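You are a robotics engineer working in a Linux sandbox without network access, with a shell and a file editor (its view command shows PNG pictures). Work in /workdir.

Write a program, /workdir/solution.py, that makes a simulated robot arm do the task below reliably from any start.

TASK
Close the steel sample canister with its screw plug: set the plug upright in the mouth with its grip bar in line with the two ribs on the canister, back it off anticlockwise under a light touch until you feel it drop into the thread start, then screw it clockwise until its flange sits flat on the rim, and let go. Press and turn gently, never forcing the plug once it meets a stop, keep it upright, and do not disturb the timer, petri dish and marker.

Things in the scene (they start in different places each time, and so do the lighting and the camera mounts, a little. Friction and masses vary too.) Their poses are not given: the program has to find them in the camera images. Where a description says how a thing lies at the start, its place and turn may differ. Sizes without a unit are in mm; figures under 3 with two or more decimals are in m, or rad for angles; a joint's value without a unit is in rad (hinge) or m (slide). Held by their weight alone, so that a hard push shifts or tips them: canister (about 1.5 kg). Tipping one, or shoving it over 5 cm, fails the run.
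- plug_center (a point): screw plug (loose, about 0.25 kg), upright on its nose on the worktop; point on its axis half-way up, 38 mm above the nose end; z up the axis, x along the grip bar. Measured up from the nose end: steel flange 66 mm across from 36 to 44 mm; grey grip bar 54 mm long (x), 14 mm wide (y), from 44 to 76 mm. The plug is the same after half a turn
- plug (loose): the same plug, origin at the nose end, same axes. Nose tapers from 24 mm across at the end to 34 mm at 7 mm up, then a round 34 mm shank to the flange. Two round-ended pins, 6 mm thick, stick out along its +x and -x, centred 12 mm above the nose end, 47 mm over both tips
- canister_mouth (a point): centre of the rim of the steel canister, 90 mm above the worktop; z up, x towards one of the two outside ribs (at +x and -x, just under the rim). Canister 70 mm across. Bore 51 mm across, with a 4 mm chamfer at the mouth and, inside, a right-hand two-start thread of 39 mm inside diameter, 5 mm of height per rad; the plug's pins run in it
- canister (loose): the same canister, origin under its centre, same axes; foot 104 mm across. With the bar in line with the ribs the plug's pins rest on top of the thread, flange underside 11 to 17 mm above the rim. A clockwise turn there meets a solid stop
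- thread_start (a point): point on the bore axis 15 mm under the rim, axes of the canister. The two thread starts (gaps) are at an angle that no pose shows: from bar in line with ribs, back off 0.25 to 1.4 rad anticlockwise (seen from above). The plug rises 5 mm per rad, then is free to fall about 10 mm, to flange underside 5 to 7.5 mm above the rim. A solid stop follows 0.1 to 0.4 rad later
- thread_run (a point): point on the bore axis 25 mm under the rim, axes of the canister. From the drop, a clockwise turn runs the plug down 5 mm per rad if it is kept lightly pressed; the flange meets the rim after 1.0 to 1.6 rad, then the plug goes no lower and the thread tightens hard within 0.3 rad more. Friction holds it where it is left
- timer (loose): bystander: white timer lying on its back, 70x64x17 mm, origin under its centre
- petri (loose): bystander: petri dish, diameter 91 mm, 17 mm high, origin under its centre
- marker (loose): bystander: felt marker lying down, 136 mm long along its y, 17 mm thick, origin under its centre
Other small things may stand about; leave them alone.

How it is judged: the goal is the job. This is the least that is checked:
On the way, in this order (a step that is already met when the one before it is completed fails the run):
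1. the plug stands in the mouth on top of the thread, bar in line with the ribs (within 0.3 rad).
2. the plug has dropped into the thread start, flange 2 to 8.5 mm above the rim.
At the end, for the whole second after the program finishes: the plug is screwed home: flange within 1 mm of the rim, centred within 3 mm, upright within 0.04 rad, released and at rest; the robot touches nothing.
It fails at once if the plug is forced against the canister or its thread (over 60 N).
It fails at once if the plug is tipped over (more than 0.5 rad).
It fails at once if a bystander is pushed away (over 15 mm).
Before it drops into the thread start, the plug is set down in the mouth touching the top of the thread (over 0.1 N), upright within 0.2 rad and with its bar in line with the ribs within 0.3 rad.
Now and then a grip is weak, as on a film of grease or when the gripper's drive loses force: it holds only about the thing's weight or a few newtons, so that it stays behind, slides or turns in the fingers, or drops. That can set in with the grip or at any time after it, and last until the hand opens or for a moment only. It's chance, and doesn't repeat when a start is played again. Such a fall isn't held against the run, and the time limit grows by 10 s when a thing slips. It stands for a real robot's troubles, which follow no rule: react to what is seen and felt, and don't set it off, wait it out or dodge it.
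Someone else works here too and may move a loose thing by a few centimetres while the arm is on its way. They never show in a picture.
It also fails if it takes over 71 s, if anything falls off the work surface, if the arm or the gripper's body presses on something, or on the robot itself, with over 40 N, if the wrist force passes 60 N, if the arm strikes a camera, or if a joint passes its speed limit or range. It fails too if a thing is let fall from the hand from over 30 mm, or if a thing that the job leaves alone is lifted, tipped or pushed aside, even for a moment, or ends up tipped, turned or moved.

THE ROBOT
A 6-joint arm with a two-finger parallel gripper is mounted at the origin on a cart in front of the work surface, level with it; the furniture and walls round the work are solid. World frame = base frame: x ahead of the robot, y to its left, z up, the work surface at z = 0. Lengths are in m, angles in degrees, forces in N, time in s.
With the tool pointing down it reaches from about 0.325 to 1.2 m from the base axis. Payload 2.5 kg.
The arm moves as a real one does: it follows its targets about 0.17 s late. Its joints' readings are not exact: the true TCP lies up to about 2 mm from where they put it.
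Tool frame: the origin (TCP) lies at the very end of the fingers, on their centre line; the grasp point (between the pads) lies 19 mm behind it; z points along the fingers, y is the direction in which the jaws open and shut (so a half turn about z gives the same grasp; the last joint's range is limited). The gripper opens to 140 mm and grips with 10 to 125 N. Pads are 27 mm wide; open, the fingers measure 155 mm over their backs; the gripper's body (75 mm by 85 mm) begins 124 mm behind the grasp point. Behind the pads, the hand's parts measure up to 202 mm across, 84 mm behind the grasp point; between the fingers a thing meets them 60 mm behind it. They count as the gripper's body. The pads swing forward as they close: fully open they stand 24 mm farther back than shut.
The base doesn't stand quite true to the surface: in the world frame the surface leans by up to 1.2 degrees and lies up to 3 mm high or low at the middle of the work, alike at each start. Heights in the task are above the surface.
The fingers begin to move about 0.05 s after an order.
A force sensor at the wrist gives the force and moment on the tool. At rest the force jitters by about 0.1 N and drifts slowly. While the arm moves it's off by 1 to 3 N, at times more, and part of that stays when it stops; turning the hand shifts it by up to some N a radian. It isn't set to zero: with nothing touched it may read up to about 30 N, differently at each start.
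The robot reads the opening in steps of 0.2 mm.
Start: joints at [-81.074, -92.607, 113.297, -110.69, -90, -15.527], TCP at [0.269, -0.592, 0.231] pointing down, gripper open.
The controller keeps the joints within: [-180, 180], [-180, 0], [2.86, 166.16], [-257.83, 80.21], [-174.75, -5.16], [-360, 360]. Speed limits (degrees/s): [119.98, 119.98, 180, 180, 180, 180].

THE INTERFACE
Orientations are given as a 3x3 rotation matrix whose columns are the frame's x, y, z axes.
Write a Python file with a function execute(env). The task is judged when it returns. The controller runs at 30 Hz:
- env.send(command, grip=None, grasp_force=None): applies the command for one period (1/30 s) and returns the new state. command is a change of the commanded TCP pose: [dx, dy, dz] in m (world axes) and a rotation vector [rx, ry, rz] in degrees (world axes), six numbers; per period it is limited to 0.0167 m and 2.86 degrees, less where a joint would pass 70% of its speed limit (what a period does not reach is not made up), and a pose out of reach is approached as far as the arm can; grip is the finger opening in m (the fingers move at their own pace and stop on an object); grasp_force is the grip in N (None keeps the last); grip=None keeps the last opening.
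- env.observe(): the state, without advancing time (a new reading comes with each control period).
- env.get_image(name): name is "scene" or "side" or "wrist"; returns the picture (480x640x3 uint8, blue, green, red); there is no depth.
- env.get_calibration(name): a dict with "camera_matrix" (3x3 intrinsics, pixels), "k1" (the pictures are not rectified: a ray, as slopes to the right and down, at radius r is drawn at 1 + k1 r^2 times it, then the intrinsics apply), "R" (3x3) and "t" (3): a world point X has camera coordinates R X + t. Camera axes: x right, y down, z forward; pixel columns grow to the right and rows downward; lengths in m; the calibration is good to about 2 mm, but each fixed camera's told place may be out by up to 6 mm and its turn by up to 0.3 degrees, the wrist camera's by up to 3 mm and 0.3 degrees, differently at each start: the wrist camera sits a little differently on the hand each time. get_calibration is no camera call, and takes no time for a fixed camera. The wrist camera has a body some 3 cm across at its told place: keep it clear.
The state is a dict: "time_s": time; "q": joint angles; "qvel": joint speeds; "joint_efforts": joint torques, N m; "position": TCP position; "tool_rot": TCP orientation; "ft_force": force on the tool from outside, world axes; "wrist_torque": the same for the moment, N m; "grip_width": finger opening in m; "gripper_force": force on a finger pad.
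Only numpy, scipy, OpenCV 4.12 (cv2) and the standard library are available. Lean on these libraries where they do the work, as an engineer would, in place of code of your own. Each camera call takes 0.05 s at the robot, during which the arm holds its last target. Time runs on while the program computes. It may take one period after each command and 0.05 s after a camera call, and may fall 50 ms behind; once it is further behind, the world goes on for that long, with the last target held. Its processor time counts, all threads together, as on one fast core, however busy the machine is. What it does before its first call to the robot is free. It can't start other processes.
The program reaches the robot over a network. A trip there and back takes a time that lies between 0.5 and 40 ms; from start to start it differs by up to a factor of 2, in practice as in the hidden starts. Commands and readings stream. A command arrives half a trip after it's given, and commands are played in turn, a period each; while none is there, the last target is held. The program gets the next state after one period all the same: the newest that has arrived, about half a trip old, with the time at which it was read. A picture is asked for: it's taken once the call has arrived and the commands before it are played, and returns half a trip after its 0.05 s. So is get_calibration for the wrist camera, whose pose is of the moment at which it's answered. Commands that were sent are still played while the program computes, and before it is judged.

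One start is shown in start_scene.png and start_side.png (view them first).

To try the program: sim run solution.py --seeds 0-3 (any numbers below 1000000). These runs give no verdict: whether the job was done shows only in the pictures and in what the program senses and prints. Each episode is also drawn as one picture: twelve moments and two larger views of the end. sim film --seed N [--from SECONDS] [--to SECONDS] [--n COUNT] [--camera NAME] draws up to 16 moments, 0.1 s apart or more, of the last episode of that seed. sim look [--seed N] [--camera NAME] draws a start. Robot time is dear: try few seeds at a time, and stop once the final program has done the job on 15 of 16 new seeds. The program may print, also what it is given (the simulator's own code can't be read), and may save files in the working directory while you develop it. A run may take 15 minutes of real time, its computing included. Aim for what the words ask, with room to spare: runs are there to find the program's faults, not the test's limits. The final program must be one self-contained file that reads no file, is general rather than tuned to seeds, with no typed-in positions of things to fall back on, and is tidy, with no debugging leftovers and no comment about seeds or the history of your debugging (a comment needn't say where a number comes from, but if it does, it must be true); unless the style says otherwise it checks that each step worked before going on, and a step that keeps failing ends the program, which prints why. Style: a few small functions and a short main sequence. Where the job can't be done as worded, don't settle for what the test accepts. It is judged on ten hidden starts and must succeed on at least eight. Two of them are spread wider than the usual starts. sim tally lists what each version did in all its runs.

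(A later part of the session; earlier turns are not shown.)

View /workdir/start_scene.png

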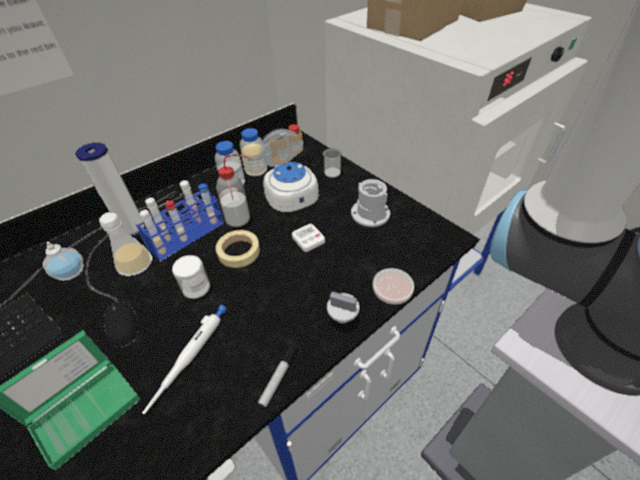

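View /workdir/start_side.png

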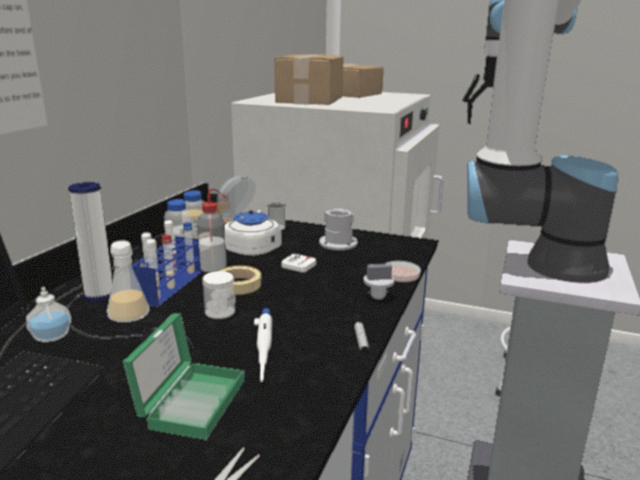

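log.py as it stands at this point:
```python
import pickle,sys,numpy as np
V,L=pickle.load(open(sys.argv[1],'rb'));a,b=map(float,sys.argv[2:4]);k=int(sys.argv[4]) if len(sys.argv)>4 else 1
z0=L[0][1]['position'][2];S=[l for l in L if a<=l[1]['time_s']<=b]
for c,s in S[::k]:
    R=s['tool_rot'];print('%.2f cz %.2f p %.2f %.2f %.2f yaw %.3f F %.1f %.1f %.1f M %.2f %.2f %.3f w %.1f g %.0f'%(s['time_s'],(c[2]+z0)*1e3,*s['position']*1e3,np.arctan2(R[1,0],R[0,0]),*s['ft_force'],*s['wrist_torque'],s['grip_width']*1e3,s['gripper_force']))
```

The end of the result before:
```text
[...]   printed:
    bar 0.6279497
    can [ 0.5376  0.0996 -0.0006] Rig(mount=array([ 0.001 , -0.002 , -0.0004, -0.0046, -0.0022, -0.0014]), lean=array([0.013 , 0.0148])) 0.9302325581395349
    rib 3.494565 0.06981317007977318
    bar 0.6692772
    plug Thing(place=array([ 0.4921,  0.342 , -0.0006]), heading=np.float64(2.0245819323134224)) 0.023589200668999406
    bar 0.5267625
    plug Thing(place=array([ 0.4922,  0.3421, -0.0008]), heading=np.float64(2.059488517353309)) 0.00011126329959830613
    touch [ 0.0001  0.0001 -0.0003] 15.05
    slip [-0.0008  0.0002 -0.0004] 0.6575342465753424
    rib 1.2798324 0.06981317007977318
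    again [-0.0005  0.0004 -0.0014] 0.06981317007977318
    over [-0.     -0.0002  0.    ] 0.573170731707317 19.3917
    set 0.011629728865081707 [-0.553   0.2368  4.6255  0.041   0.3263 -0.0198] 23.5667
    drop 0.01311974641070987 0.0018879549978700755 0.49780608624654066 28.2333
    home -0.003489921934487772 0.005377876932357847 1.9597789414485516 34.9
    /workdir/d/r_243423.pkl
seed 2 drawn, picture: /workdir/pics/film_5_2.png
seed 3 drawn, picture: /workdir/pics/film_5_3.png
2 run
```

```bash
cd /workdir; python3 log.py d/r_243401.pkl 22 34.5 4; echo;  python3 log.py d/r_243423.pkl 23.4 35.6 4
```

View /workdir/pics/film_5_3.png

```text
22.02 cz 106.12 p 590.24 95.17 106.93 yaw -0.454 F -1.0 -2.8 -9.8 M 0.14 0.19 0.009 w 12.6 g 40
22.16 cz 107.14 p 590.43 95.14 106.76 yaw -0.453 F -1.8 -2.9 -7.8 M 0.08 0.42 -0.009 w 12.6 g 40
22.29 cz 107.33 p 590.41 95.12 107.03 yaw -0.430 F -0.5 -3.2 -10.5 M -0.10 -0.06 -0.017 w 12.6 g 40
22.43 cz 107.44 p 590.38 95.11 107.25 yaw -0.391 F -0.6 -3.5 -10.3 M -0.14 -0.02 -0.022 w 12.6 g 40
22.56 cz 107.58 p 590.41 95.07 107.44 yaw -0.353 F -0.3 -3.4 -10.0 M -0.16 -0.02 -0.016 w 12.6 g 40
22.69 cz 107.76 p 590.42 95.08 107.59 yaw -0.314 F -0.4 -3.2 -9.9 M -0.17 -0.06 -0.015 w 12.6 g 40
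22.82 cz 107.95 p 590.44 95.06 107.74 yaw -0.270 F -0.4 -3.3 -9.7 M -0.22 -0.03 -0.025 w 12.6 g 40
22.96 cz 108.13 p 590.46 95.05 107.96 yaw -0.225 F -1.1 -3.2 -10.1 M -0.27 -0.04 -0.033 w 12.6 g 40
23.09 cz 108.32 p 590.51 95.00 108.19 yaw -0.179 F -0.5 -3.7 -9.1 M -0.39 -0.03 -0.034 w 12.6 g 40
23.23 cz 108.54 p 590.60 94.96 108.44 yaw -0.133 F 0.1 -3.9 -8.7 M -0.39 -0.08 -0.032 w 12.6 g 40
23.36 cz 108.76 p 590.60 94.98 108.67 yaw -0.087 F -0.0 -3.3 -9.0 M -0.35 -0.14 -0.033 w 12.6 g 40
23.49 cz 108.97 p 590.60 94.99 108.87 yaw -0.040 F -0.2 -3.8 -8.8 M -0.38 -0.13 -0.037 w 12.6 g 40
23.62 cz 109.19 p 590.59 94.96 109.08 yaw 0.007 F 0.1 -3.7 -8.9 M -0.46 -0.15 -0.038 w 12.6 g 40
23.76 cz 109.41 p 590.64 94.93 109.31 yaw 0.053 F 0.1 -3.8 -8.4 M -0.55 -0.18 -0.062 w 12.6 g 40
23.89 cz 109.65 p 590.69 94.95 109.59 yaw 0.100 F 0.0 -3.7 -8.5 M -0.44 -0.21 -0.034 w 12.6 g 40
24.02 cz 109.86 p 590.67 94.96 109.79 yaw 0.147 F -0.2 -4.1 -9.3 M -0.44 -0.24 -0.041 w 12.6 g 40
24.16 cz 110.07 p 590.69 94.95 110.02 yaw 0.193 F 0.2 -3.8 -9.0 M -0.45 -0.26 -0.048 w 12.6 g 40
24.29 cz 110.29 p 590.67 94.93 110.23 yaw 0.240 F -0.2 -3.7 -9.1 M -0.44 -0.27 -0.057 w 12.6 g 40
24.43 cz 110.49 p 590.65 95.00 110.42 yaw 0.287 F -0.3 -2.8 -9.8 M -0.03 -0.18 -0.030 w 12.6 g 40
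24.56 cz 110.64 p 590.48 95.09 110.46 yaw 0.333 F -0.0 -2.4 -11.3 M 0.30 -0.06 -0.022 w 12.6 g 40
24.69 cz 110.34 p 590.29 95.14 110.45 yaw 0.375 F -0.6 -2.5 -13.0 M 0.21 -0.00 -0.011 w 12.6 g 39
24.82 cz 109.75 p 590.30 95.12 110.31 yaw 0.393 F -0.6 -2.0 -12.6 M 0.14 0.01 -0.018 w 12.6 g 39
24.96 cz 109.42 p 590.33 95.12 109.89 yaw 0.398 F -0.4 -2.2 -11.5 M 0.11 0.03 -0.008 w 12.6 g 39
25.09 cz 109.42 p 590.40 95.10 109.60 yaw 0.402 F -0.4 -2.5 -11.0 M 0.16 -0.02 0.014 w 12.6 g 40
25.23 cz 109.35 p 590.40 95.14 109.44 yaw 0.418 F -0.1 -2.1 -12.2 M 0.14 -0.13 -0.001 w 12.6 g 39
25.36 cz 108.92 p 590.36 95.13 109.31 yaw 0.435 F -0.4 -2.6 -12.3 M 0.01 -0.11 -0.007 w 12.6 g 39
25.49 cz 108.61 p 590.39 95.09 109.03 yaw 0.441 F -0.3 -3.0 -11.5 M -0.12 -0.16 0.008 w 12.6 g 39
25.62 cz 108.58 p 590.40 95.07 108.75 yaw 0.445 F 0.0 -2.8 -11.4 M -0.16 -0.23 0.025 w 12.6 g 40
25.76 cz 108.51 p 590.43 95.04 108.60 yaw 0.458 F 0.7 -3.3 -12.1 M -0.21 -0.30 0.007 w 12.6 g 39
25.89 cz 108.09 p 590.33 95.08 108.44 yaw 0.473 F 0.3 -3.1 -12.7 M -0.22 -0.24 0.017 w 12.6 g 39
26.02 cz 107.59 p 590.36 95.09 108.18 yaw 0.479 F 0.1 -3.3 -12.5 M -0.30 -0.24 0.010 w 12.6 g 39
26.16 cz 107.16 p 590.38 95.03 107.74 yaw 0.480 F 0.3 -3.6 -12.7 M -0.40 -0.30 0.023 w 12.6 g 39
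26.29 cz 106.70 p 590.37 95.04 107.29 yaw 0.481 F 0.4 -3.7 -12.5 M -0.44 -0.35 0.028 w 12.6 g 39
26.43 cz 106.28 p 590.41 95.04 106.89 yaw 0.481 F 0.5 -3.7 -12.2 M -0.44 -0.39 0.045 w 12.6 g 39
26.56 cz 105.97 p 590.41 95.05 106.47 yaw 0.481 F 0.5 -3.7 -12.0 M -0.37 -0.41 0.047 w 12.6 g 39
26.69 cz 105.74 p 590.44 95.06 106.11 yaw 0.484 F 0.7 -3.5 -12.0 M -0.31 -0.43 0.042 w 12.6 g 39
26.82 cz 105.45 p 590.44 95.08 105.87 yaw 0.490 F 0.6 -3.5 -12.0 M -0.31 -0.45 0.043 w 12.6 g 39
26.96 cz 105.07 p 590.42 95.04 105.58 yaw 0.496 F 0.3 -3.5 -12.6 M -0.32 -0.42 0.024 w 12.6 g 39
27.09 cz 104.57 p 590.36 95.07 105.18 yaw 0.499 F 0.5 -3.4 -12.8 M -0.34 -0.40 0.030 w 12.6 g 39
27.23 cz 104.03 p 590.34 95.05 104.73 yaw 0.500 F 0.8 -3.5 -13.1 M -0.31 -0.39 0.030 w 12.6 g 39
27.36 cz 103.42 p 590.30 95.09 104.17 yaw 0.500 F 0.4 -3.1 -13.3 M -0.29 -0.38 0.023 w 12.6 g 39
27.49 cz 102.72 p 590.23 95.11 103.55 yaw 0.500 F 0.4 -3.1 -13.7 M -0.17 -0.28 0.011 w 12.6 g 39
27.62 cz 102.01 p 590.13 95.16 102.80 yaw 0.500 F -0.2 -2.8 -13.7 M -0.03 -0.11 -0.010 w 12.6 g 39
27.76 cz 101.30 p 590.07 95.19 102.07 yaw 0.500 F -0.4 -2.2 -13.5 M 0.06 -0.03 -0.019 w 12.6 g 39
27.89 cz 100.59 p 590.03 95.22 101.36 yaw 0.500 F -0.6 -2.2 -13.2 M 0.15 0.04 -0.027 w 12.6 g 39
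28.02 cz 99.90 p 590.08 95.24 100.69 yaw 0.500 F -0.5 -2.2 -13.4 M 0.15 0.04 -0.020 w 12.6 g 39
28.16 cz 99.19 p 590.06 95.26 100.00 yaw 0.500 F -0.8 -2.4 -12.4 M 0.12 0.06 -0.014 w 12.6 g 39
28.29 cz 99.04 p 590.31 95.17 99.56 yaw 0.500 F -1.2 -2.9 -7.8 M -0.04 0.20 -0.019 w 12.6 g 40
28.43 cz 99.09 p 590.51 95.16 99.45 yaw 0.500 F -1.2 -2.9 -6.2 M -0.08 0.28 -0.031 w 12.6 g 40
28.56 cz 98.89 p 590.56 95.13 99.43 yaw 0.496 F -0.8 -2.8 -6.4 M 0.00 0.13 -0.017 w 12.6 g 40
28.69 cz 98.67 p 590.61 95.19 99.32 yaw 0.463 F 0.1 -2.2 -7.6 M 0.14 -0.11 -0.024 w 12.6 g 40
28.82 cz 98.42 p 590.54 95.21 99.04 yaw 0.414 F -0.1 -2.3 -7.8 M 0.16 -0.12 -0.021 w 12.6 g 40
28.96 cz 98.16 p 590.53 95.18 98.79 yaw 0.362 F -0.6 -2.2 -7.9 M 0.21 -0.10 -0.015 w 12.6 g 40
29.09 cz 97.91 p 590.53 95.24 98.55 yaw 0.309 F -0.4 -2.4 -7.9 M 0.28 -0.07 -0.014 w 12.6 g 40
29.23 cz 97.67 p 590.55 95.20 98.35 yaw 0.256 F -0.3 -3.1 -7.4 M 0.14 -0.13 -0.020 w 12.6 g 40
29.36 cz 97.41 p 590.51 95.21 98.04 yaw 0.202 F 0.1 -2.4 -8.1 M 0.15 -0.13 -0.016 w 12.6 g 40
29.49 cz 97.15 p 590.47 95.25 97.75 yaw 0.149 F 0.4 -2.3 -8.4 M 0.19 -0.12 -0.013 w 12.6 g 40
29.62 cz 96.89 p 590.49 95.23 97.50 yaw 0.096 F -0.2 -2.9 -8.1 M 0.25 -0.11 -0.003 w 12.6 g 40
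29.76 cz 96.64 p 590.48 95.21 97.26 yaw 0.042 F -0.9 -2.2 -8.3 M 0.12 -0.15 -0.013 w 12.6 g 40
29.89 cz 96.35 p 590.44 95.24 96.96 yaw -0.011 F -0.9 -2.8 -8.8 M 0.13 -0.16 -0.006 w 12.6 g 40
30.02 cz 96.07 p 590.44 95.24 96.71 yaw -0.064 F -0.4 -2.9 -8.7 M 0.17 -0.14 0.002 w 12.6 g 40
30.16 cz 95.79 p 590.44 95.24 96.41 yaw -0.118 F -0.8 -2.3 -7.8 M 0.22 -0.16 0.003 w 12.6 g 40
30.29 cz 95.53 p 590.45 95.26 96.16 yaw -0.171 F 0.1 -2.4 -8.6 M 0.08 -0.17 -0.000 w 12.6 g 40
30.43 cz 95.26 p 590.44 95.23 95.88 yaw -0.224 F -0.2 -2.6 -8.6 M 0.12 -0.18 0.011 w 12.6 g 40
30.56 cz 94.98 p 590.42 95.24 95.59 yaw -0.278 F -0.1 -2.6 -8.7 M 0.14 -0.17 0.013 w 12.6 g 40
30.69 cz 94.71 p 590.47 95.26 95.35 yaw -0.331 F -0.7 -2.4 -8.1 M 0.19 -0.20 0.006 w 12.6 g 40
30.82 cz 94.55 p 590.47 95.25 95.09 yaw -0.383 F -0.5 -3.0 -7.9 M 0.06 -0.19 0.008 w 12.6 g 40
30.96 cz 94.39 p 590.43 95.24 94.87 yaw -0.424 F -0.5 -3.0 -8.2 M 0.04 -0.20 0.017 w 12.6 g 40
31.09 cz 94.22 p 590.42 95.24 94.70 yaw -0.459 F -0.3 -2.7 -8.5 M 0.10 -0.18 0.018 w 12.6 g 40
31.23 cz 94.04 p 590.40 95.24 94.52 yaw -0.493 F 0.1 -3.0 -8.5 M 0.10 -0.20 0.022 w 12.6 g 40
31.36 cz 93.87 p 590.43 95.26 94.36 yaw -0.526 F -0.1 -2.9 -8.1 M 0.13 -0.22 0.029 w 12.6 g 40
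31.49 cz 93.72 p 590.46 95.27 94.21 yaw -0.559 F -0.2 -2.7 -7.5 M 0.11 -0.18 0.029 w 12.6 g 40
31.62 cz 93.59 p 590.50 95.25 94.12 yaw -0.593 F -0.7 -3.3 -5.8 M 0.10 0.09 0.039 w 12.6 g 40
31.76 cz 93.54 p 590.54 95.27 94.04 yaw -0.626 F -0.8 -3.0 -4.8 M 0.22 0.12 0.058 w 12.6 g 40
31.89 cz 93.49 p 590.66 95.26 94.06 yaw -0.659 F -0.3 -2.3 -4.7 M 0.29 -0.06 0.074 w 12.6 g 40
32.02 cz 93.45 p 590.72 95.25 94.07 yaw -0.693 F -0.4 -2.2 -4.1 M 0.32 -0.10 0.063 w 12.6 g 40
32.16 cz 93.42 p 590.78 95.26 94.06 yaw -0.726 F -0.2 -2.1 -3.7 M 0.31 -0.12 0.072 w 12.6 g 40
32.29 cz 93.41 p 590.78 95.26 94.02 yaw -0.759 F 0.2 -2.4 -3.5 M 0.31 -0.13 0.083 w 12.6 g 40
32.42 cz 93.41 p 590.81 95.27 94.04 yaw -0.793 F 0.0 -2.5 -3.4 M 0.32 -0.15 0.081 w 12.6 g 40
32.56 cz 93.41 p 590.81 95.24 94.05 yaw -0.826 F -0.2 -2.6 -3.5 M 0.30 -0.15 0.083 w 12.6 g 40
32.69 cz 93.40 p 590.82 95.27 94.04 yaw -0.859 F -0.1 -2.6 -3.5 M 0.30 -0.16 0.077 w 12.6 g 40
32.83 cz 93.40 p 590.81 95.25 94.02 yaw -0.893 F -0.2 -2.2 -3.3 M 0.29 -0.17 0.081 w 12.6 g 40
32.96 cz 93.39 p 590.82 95.27 94.03 yaw -0.926 F -0.4 -2.5 -3.5 M 0.27 -0.17 0.088 w 12.6 g 40
33.09 cz 93.39 p 590.85 95.24 94.07 yaw -0.959 F -0.5 -2.4 -3.5 M 0.26 -0.17 0.093 w 12.6 g 40
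33.23 cz 93.38 p 590.83 95.23 94.02 yaw -0.993 F 0.2 -3.0 -3.9 M 0.27 -0.22 0.103 w 12.6 g 40
33.36 cz 93.37 p 590.88 95.24 94.05 yaw -1.026 F 0.6 -2.5 -3.8 M 0.29 -0.31 0.136 w 12.6 g 40
33.49 cz 93.35 p 590.87 95.26 94.06 yaw -1.059 F 0.8 -2.6 -3.6 M 0.29 -0.46 0.200 w 12.6 g 40
33.62 cz 94.04 p 590.88 95.24 94.05 yaw -1.089 F -0.0 -2.8 -4.8 M 0.22 -0.27 0.196 w 12.6 g 40
33.76 cz 94.04 p 590.95 95.25 94.11 yaw -1.076 F -0.7 -3.3 -8.8 M 0.13 -0.10 -0.040 w 12.6 g 40
33.89 cz 94.04 p 590.82 95.25 93.98 yaw -1.070 F -0.6 -3.0 -10.8 M 0.06 -0.17 0.048 w 24.5 g 0
34.02 cz 94.04 p 590.92 95.24 94.07 yaw -1.068 F -0.2 -2.9 -10.9 M 0.07 -0.18 0.039 w 49.9 g 0
34.16 cz 94.04 p 590.90 95.22 94.03 yaw -1.068 F -0.3 -2.9 -10.9 M 0.07 -0.19 0.026 w 49.9 g 0
34.29 cz 96.54 p 590.91 95.22 94.09 yaw -1.068 F -0.2 -2.9 -10.8 M 0.07 -0.17 0.040 w 49.9 g 0
34.42 cz 107.65 p 590.79 95.19 95.77 yaw -1.068 F -0.6 -2.7 -11.2 M 0.07 -0.18 0.041 w 49.9 g 0

23.40 cz 109.99 p 538.88 98.24 110.66 yaw 0.070 F 3.3 -0.1 -3.0 M -0.03 -0.07 0.004 w 12.6 g 39
23.53 cz 109.33 p 538.98 98.22 110.08 yaw 0.070 F 2.6 0.1 0.3 M 0.01 0.19 -0.006 w 12.6 g 40
23.67 cz 110.26 p 539.20 98.20 109.91 yaw 0.071 F 2.4 -0.1 2.3 M -0.01 0.26 -0.041 w 12.6 g 40
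23.80 cz 110.48 p 539.20 98.20 110.17 yaw 0.094 F 3.2 0.5 0.3 M -0.01 -0.09 -0.031 w 12.6 g 40
23.93 cz 110.65 p 539.19 98.19 110.40 yaw 0.134 F 3.3 0.1 1.0 M -0.06 -0.07 -0.026 w 12.6 g 40
24.07 cz 110.84 p 539.21 98.17 110.63 yaw 0.178 F 3.5 0.3 0.3 M -0.06 -0.07 -0.023 w 12.6 g 40
24.20 cz 111.02 p 539.22 98.17 110.80 yaw 0.224 F 3.3 -0.2 0.5 M -0.05 -0.07 -0.025 w 12.6 g 40
24.33 cz 111.21 p 539.23 98.18 111.00 yaw 0.270 F 3.2 0.2 0.4 M -0.06 -0.07 -0.038 w 12.6 g 40
24.47 cz 111.40 p 539.23 98.16 111.16 yaw 0.316 F 2.8 -0.5 1.0 M -0.15 -0.11 -0.027 w 12.6 g 40
24.60 cz 111.59 p 539.23 98.15 111.35 yaw 0.362 F 3.2 -0.4 0.6 M -0.15 -0.14 -0.022 w 12.6 g 40
24.73 cz 111.68 p 539.11 98.17 111.43 yaw 0.408 F 3.1 -0.4 -1.4 M -0.02 -0.10 -0.008 w 12.6 g 39
24.87 cz 111.30 p 539.01 98.18 111.45 yaw 0.445 F 3.1 -0.0 -2.4 M -0.01 -0.06 -0.008 w 12.6 g 39
25.00 cz 110.74 p 538.96 98.22 111.22 yaw 0.460 F 2.9 0.2 -2.3 M -0.01 -0.06 0.001 w 12.6 g 39
25.13 cz 110.31 p 538.97 98.22 110.78 yaw 0.463 F 2.9 0.3 -1.6 M 0.03 -0.02 0.012 w 12.6 g 39
25.27 cz 110.26 p 539.08 98.22 110.43 yaw 0.465 F 2.8 0.1 0.0 M 0.06 0.07 0.026 w 12.6 g 40
25.40 cz 110.41 p 539.07 98.23 110.27 yaw 0.479 F 2.9 0.5 -0.3 M 0.11 -0.02 0.024 w 12.6 g 40
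25.53 cz 110.31 p 539.01 98.23 110.22 yaw 0.511 F 3.2 -0.2 -2.5 M 0.01 -0.07 0.005 w 12.6 g 39
25.67 cz 109.72 p 538.90 98.26 110.08 yaw 0.535 F 3.1 -0.4 -2.9 M -0.03 -0.06 -0.009 w 12.6 g 39
25.80 cz 109.06 p 538.90 98.23 109.68 yaw 0.542 F 3.0 -0.0 -2.7 M -0.05 -0.07 -0.005 w 12.6 g 39
25.93 cz 108.44 p 538.90 98.25 109.07 yaw 0.543 F 3.0 -0.3 -2.7 M -0.05 -0.08 0.004 w 12.6 g 39
26.07 cz 107.82 p 538.89 98.24 108.46 yaw 0.544 F 2.9 0.0 -2.6 M -0.02 -0.06 0.030 w 12.6 g 39
26.20 cz 107.33 p 538.90 98.27 107.88 yaw 0.544 F 2.9 0.2 -1.9 M 0.04 -0.01 0.043 w 12.6 g 39
26.33 cz 107.05 p 538.95 98.26 107.40 yaw 0.544 F 2.9 0.1 -1.4 M 0.09 0.03 0.066 w 12.6 g 39
26.47 cz 106.88 p 538.93 98.29 107.04 yaw 0.548 F 2.9 0.3 -1.5 M 0.10 -0.00 0.069 w 12.6 g 39
26.60 cz 106.61 p 538.94 98.29 106.80 yaw 0.557 F 3.0 -0.1 -1.8 M 0.03 -0.05 0.036 w 12.6 g 39
26.73 cz 106.17 p 538.90 98.28 106.51 yaw 0.564 F 2.9 -0.2 -2.3 M -0.01 -0.06 0.012 w 12.6 g 39
26.87 cz 105.66 p 538.89 98.26 106.13 yaw 0.567 F 2.9 -0.1 -2.4 M -0.00 -0.06 0.033 w 12.6 g 39
27.00 cz 105.11 p 538.88 98.29 105.65 yaw 0.567 F 3.1 -0.3 -2.5 M -0.01 -0.07 0.025 w 12.6 g 39
27.13 cz 104.52 p 538.83 98.32 105.10 yaw 0.568 F 2.8 -0.2 -2.7 M -0.02 -0.07 0.025 w 12.6 g 39
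27.27 cz 103.85 p 538.82 98.32 104.53 yaw 0.568 F 2.8 -0.1 -3.1 M -0.04 -0.08 0.015 w 12.6 g 39
27.40 cz 103.14 p 538.79 98.32 103.87 yaw 0.568 F 3.0 -0.1 -3.2 M -0.03 -0.06 -0.008 w 12.6 g 39
27.53 cz 102.43 p 538.77 98.33 103.16 yaw 0.568 F 2.8 -0.2 -3.2 M -0.03 -0.07 -0.005 w 12.6 g 39
27.67 cz 101.72 p 538.78 98.34 102.47 yaw 0.568 F 2.8 -0.4 -2.9 M -0.03 -0.06 -0.015 w 12.6 g 39
27.80 cz 101.02 p 538.77 98.35 101.77 yaw 0.568 F 2.9 -0.2 -2.9 M -0.03 -0.06 -0.020 w 12.6 g 39
27.93 cz 100.32 p 538.77 98.36 101.08 yaw 0.568 F 3.2 -0.2 -3.2 M -0.02 -0.06 -0.008 w 12.6 g 39
28.07 cz 99.85 p 538.86 98.36 100.48 yaw 0.568 F 2.3 -0.4 1.2 M -0.05 0.19 -0.030 w 12.6 g 40
28.20 cz 99.88 p 539.17 98.30 100.24 yaw 0.568 F 1.9 -0.4 4.8 M -0.05 0.39 -0.050 w 12.6 g 40
28.33 cz 99.78 p 539.28 98.24 100.22 yaw 0.567 F 1.9 -0.3 5.4 M -0.08 0.36 -0.030 w 12.6 g 40
28.47 cz 99.60 p 539.32 98.28 100.10 yaw 0.541 F 3.2 0.2 3.1 M -0.04 -0.14 -0.018 w 12.6 g 40
28.60 cz 99.36 p 539.27 98.32 99.91 yaw 0.494 F 3.2 -0.0 2.5 M 0.06 -0.09 -0.025 w 12.6 g 40
28.73 cz 99.10 p 539.21 98.31 99.65 yaw 0.442 F 3.2 -0.2 2.6 M -0.02 -0.08 -0.016 w 12.6 g 40
28.87 cz 98.86 p 539.22 98.30 99.42 yaw 0.389 F 2.8 0.3 2.6 M 0.01 -0.07 -0.011 w 12.6 g 40
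29.00 cz 98.61 p 539.25 98.29 99.19 yaw 0.336 F 3.5 -0.3 2.5 M -0.03 -0.13 -0.024 w 12.6 g 40
29.13 cz 98.36 p 539.21 98.34 98.93 yaw 0.283 F 3.0 -0.1 2.0 M 0.02 -0.10 -0.014 w 12.6 g 40
29.27 cz 98.09 p 539.16 98.31 98.63 yaw 0.230 F 3.2 -0.1 2.7 M -0.03 -0.08 -0.013 w 12.6 g 40
29.40 cz 97.85 p 539.17 98.34 98.35 yaw 0.176 F 3.0 0.2 3.1 M -0.01 -0.07 -0.002 w 12.6 g 40
29.53 cz 97.60 p 539.19 98.31 98.15 yaw 0.123 F 2.7 -0.2 2.3 M -0.05 -0.12 -0.014 w 12.6 g 40
29.67 cz 97.33 p 539.15 98.33 97.87 yaw 0.070 F 3.4 0.1 1.4 M -0.01 -0.11 -0.009 w 12.6 g 40
29.80 cz 97.05 p 539.11 98.33 97.59 yaw 0.016 F 3.1 0.3 1.6 M -0.03 -0.08 -0.000 w 12.6 g 40
29.93 cz 96.78 p 539.13 98.33 97.32 yaw -0.037 F 3.7 -0.3 2.7 M -0.02 -0.07 -0.003 w 12.6 g 40
30.07 cz 96.54 p 539.15 98.34 97.07 yaw -0.090 F 3.3 0.0 2.2 M -0.07 -0.13 -0.010 w 12.6 g 40
30.20 cz 96.28 p 539.13 98.33 96.80 yaw -0.144 F 3.0 -0.4 1.8 M -0.03 -0.10 0.004 w 12.6 g 40
30.33 cz 96.01 p 539.10 98.35 96.52 yaw -0.197 F 3.0 -0.5 1.7 M -0.03 -0.08 0.004 w 12.6 g 40
30.47 cz 95.74 p 539.12 98.37 96.27 yaw -0.250 F 3.4 -0.7 2.0 M -0.02 -0.08 0.002 w 12.6 g 40
30.60 cz 95.55 p 539.14 98.34 96.03 yaw -0.304 F 3.2 -0.5 2.5 M -0.07 -0.10 0.009 w 12.6 g 40
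30.73 cz 95.39 p 539.13 98.33 95.80 yaw -0.347 F 3.6 -0.4 2.2 M -0.06 -0.11 -0.008 w 12.6 g 40
30.87 cz 95.23 p 539.12 98.35 95.65 yaw -0.383 F 3.6 0.2 1.9 M -0.05 -0.08 0.010 w 12.6 g 40
31.00 cz 95.06 p 539.10 98.36 95.43 yaw -0.417 F 3.5 0.2 1.9 M -0.05 -0.07 0.007 w 12.6 g 40
31.13 cz 94.89 p 539.12 98.35 95.29 yaw -0.450 F 3.4 -0.0 2.5 M -0.03 -0.08 0.012 w 12.6 g 40
31.27 cz 94.74 p 539.14 98.36 95.16 yaw -0.484 F 3.2 0.3 2.2 M -0.03 -0.08 0.008 w 12.6 g 40
31.40 cz 94.59 p 539.15 98.34 95.02 yaw -0.517 F 2.9 0.1 3.6 M -0.04 0.07 0.034 w 12.6 g 40
31.53 cz 94.49 p 539.21 98.36 94.94 yaw -0.550 F 2.7 0.2 5.0 M 0.02 0.22 0.039 w 12.6 g 40
31.67 cz 94.44 p 539.34 98.36 94.94 yaw -0.584 F 3.1 0.2 6.2 M 0.09 0.12 0.060 w 12.6 g 40
31.80 cz 94.41 p 539.38 98.35 94.91 yaw -0.617 F 3.1 0.1 6.0 M 0.14 0.04 0.063 w 12.6 g 40
31.93 cz 94.36 p 539.45 98.34 94.90 yaw -0.650 F 3.3 -0.1 6.0 M 0.16 0.02 0.061 w 12.6 g 40
32.07 cz 94.35 p 539.49 98.35 94.92 yaw -0.684 F 3.5 0.0 6.8 M 0.16 0.01 0.064 w 12.6 g 40
32.20 cz 94.34 p 539.50 98.35 94.89 yaw -0.717 F 3.1 0.2 6.8 M 0.17 -0.01 0.048 w 12.6 g 40
32.33 cz 94.34 p 539.52 98.32 94.89 yaw -0.750 F 3.5 -0.2 6.8 M 0.16 -0.02 0.070 w 12.6 g 40
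32.47 cz 94.34 p 539.51 98.32 94.90 yaw -0.784 F 3.3 -0.0 7.2 M 0.17 -0.03 0.070 w 12.6 g 40
32.60 cz 94.34 p 539.51 98.36 94.87 yaw -0.817 F 3.7 -0.5 7.0 M 0.17 -0.04 0.064 w 12.6 g 40
32.73 cz 94.34 p 539.52 98.36 94.90 yaw -0.850 F 3.8 0.1 7.0 M 0.16 -0.07 0.081 w 12.6 g 40
32.87 cz 94.35 p 539.54 98.33 94.92 yaw -0.884 F 3.3 -0.1 6.8 M 0.15 -0.05 0.067 w 12.6 g 40
33.00 cz 94.34 p 539.52 98.32 94.90 yaw -0.917 F 3.4 -0.3 7.0 M 0.13 -0.03 0.073 w 12.6 g 40
33.13 cz 94.34 p 539.52 98.37 94.92 yaw -0.950 F 3.2 -0.1 7.3 M 0.12 -0.01 0.102 w 12.6 g 40
33.27 cz 94.34 p 539.50 98.33 94.89 yaw -0.984 F 3.5 -0.2 7.2 M 0.06 0.03 0.167 w 12.6 g 40
33.40 cz 94.35 p 539.54 98.33 94.91 yaw -1.017 F 3.9 -0.6 6.8 M 0.07 -0.07 0.180 w 12.6 g 40
33.53 cz 94.35 p 539.51 98.33 94.90 yaw -1.050 F 3.8 -0.6 7.2 M 0.06 -0.07 0.189 w 12.6 g 40
33.67 cz 94.34 p 539.50 98.32 94.89 yaw -1.084 F 4.1 -0.0 6.4 M 0.06 -0.06 0.181 w 12.6 g 40
33.80 cz 94.33 p 539.51 98.34 94.90 yaw -1.117 F 3.6 -0.1 6.8 M 0.06 -0.06 0.186 w 12.6 g 40
33.93 cz 94.33 p 539.52 98.31 94.88 yaw -1.150 F 3.5 -0.1 6.7 M 0.05 -0.05 0.184 w 12.6 g 40
34.07 cz 94.33 p 539.54 98.34 94.88 yaw -1.184 F 3.9 -0.5 7.1 M 0.05 -0.05 0.182 w 12.6 g 40
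34.20 cz 94.33 p 539.53 98.32 94.89 yaw -1.217 F 4.0 -0.5 7.0 M 0.04 -0.07 0.182 w 12.6 g 40
34.33 cz 94.32 p 539.54 98.33 94.88 yaw -1.250 F 4.1 -0.2 6.9 M 0.04 -0.06 0.194 w 12.6 g 40
34.47 cz 94.32 p 539.53 98.32 94.87 yaw -1.284 F 3.6 -0.1 7.1 M 0.04 -0.07 0.186 w 12.6 g 40
34.60 cz 94.32 p 539.55 98.31 94.91 yaw -1.317 F 3.8 -0.1 7.1 M 0.04 -0.08 0.176 w 12.6 g 40
34.73 cz 94.32 p 539.53 98.30 94.89 yaw -1.350 F 3.7 -0.5 6.8 M 0.05 -0.07 0.189 w 12.6 g 40
34.87 cz 94.31 p 539.55 98.32 94.90 yaw -1.384 F 3.7 -0.4 7.0 M 0.04 -0.06 0.186 w 12.6 g 40
35.00 cz 94.86 p 539.56 98.32 94.89 yaw -1.413 F 3.7 -0.1 5.8 M 0.04 -0.07 0.155 w 12.6 g 40
35.13 cz 94.86 p 539.59 98.28 94.96 yaw -1.401 F 3.1 -0.2 2.6 M 0.06 0.02 -0.013 w 12.6 g 40
35.27 cz 94.86 p 539.46 98.28 94.82 yaw -1.394 F 3.6 -0.1 -0.0 M -0.03 -0.07 0.025 w 24.5 g 0
35.40 cz 94.86 p 539.52 98.29 94.85 yaw -1.393 F 3.6 -0.1 0.3 M -0.02 -0.08 0.033 w 49.9 g 0
35.53 cz 94.86 p 539.55 98.28 94.87 yaw -1.392 F 3.4 -0.1 0.3 M -0.02 -0.06 0.019 w 49.9 g 0
```

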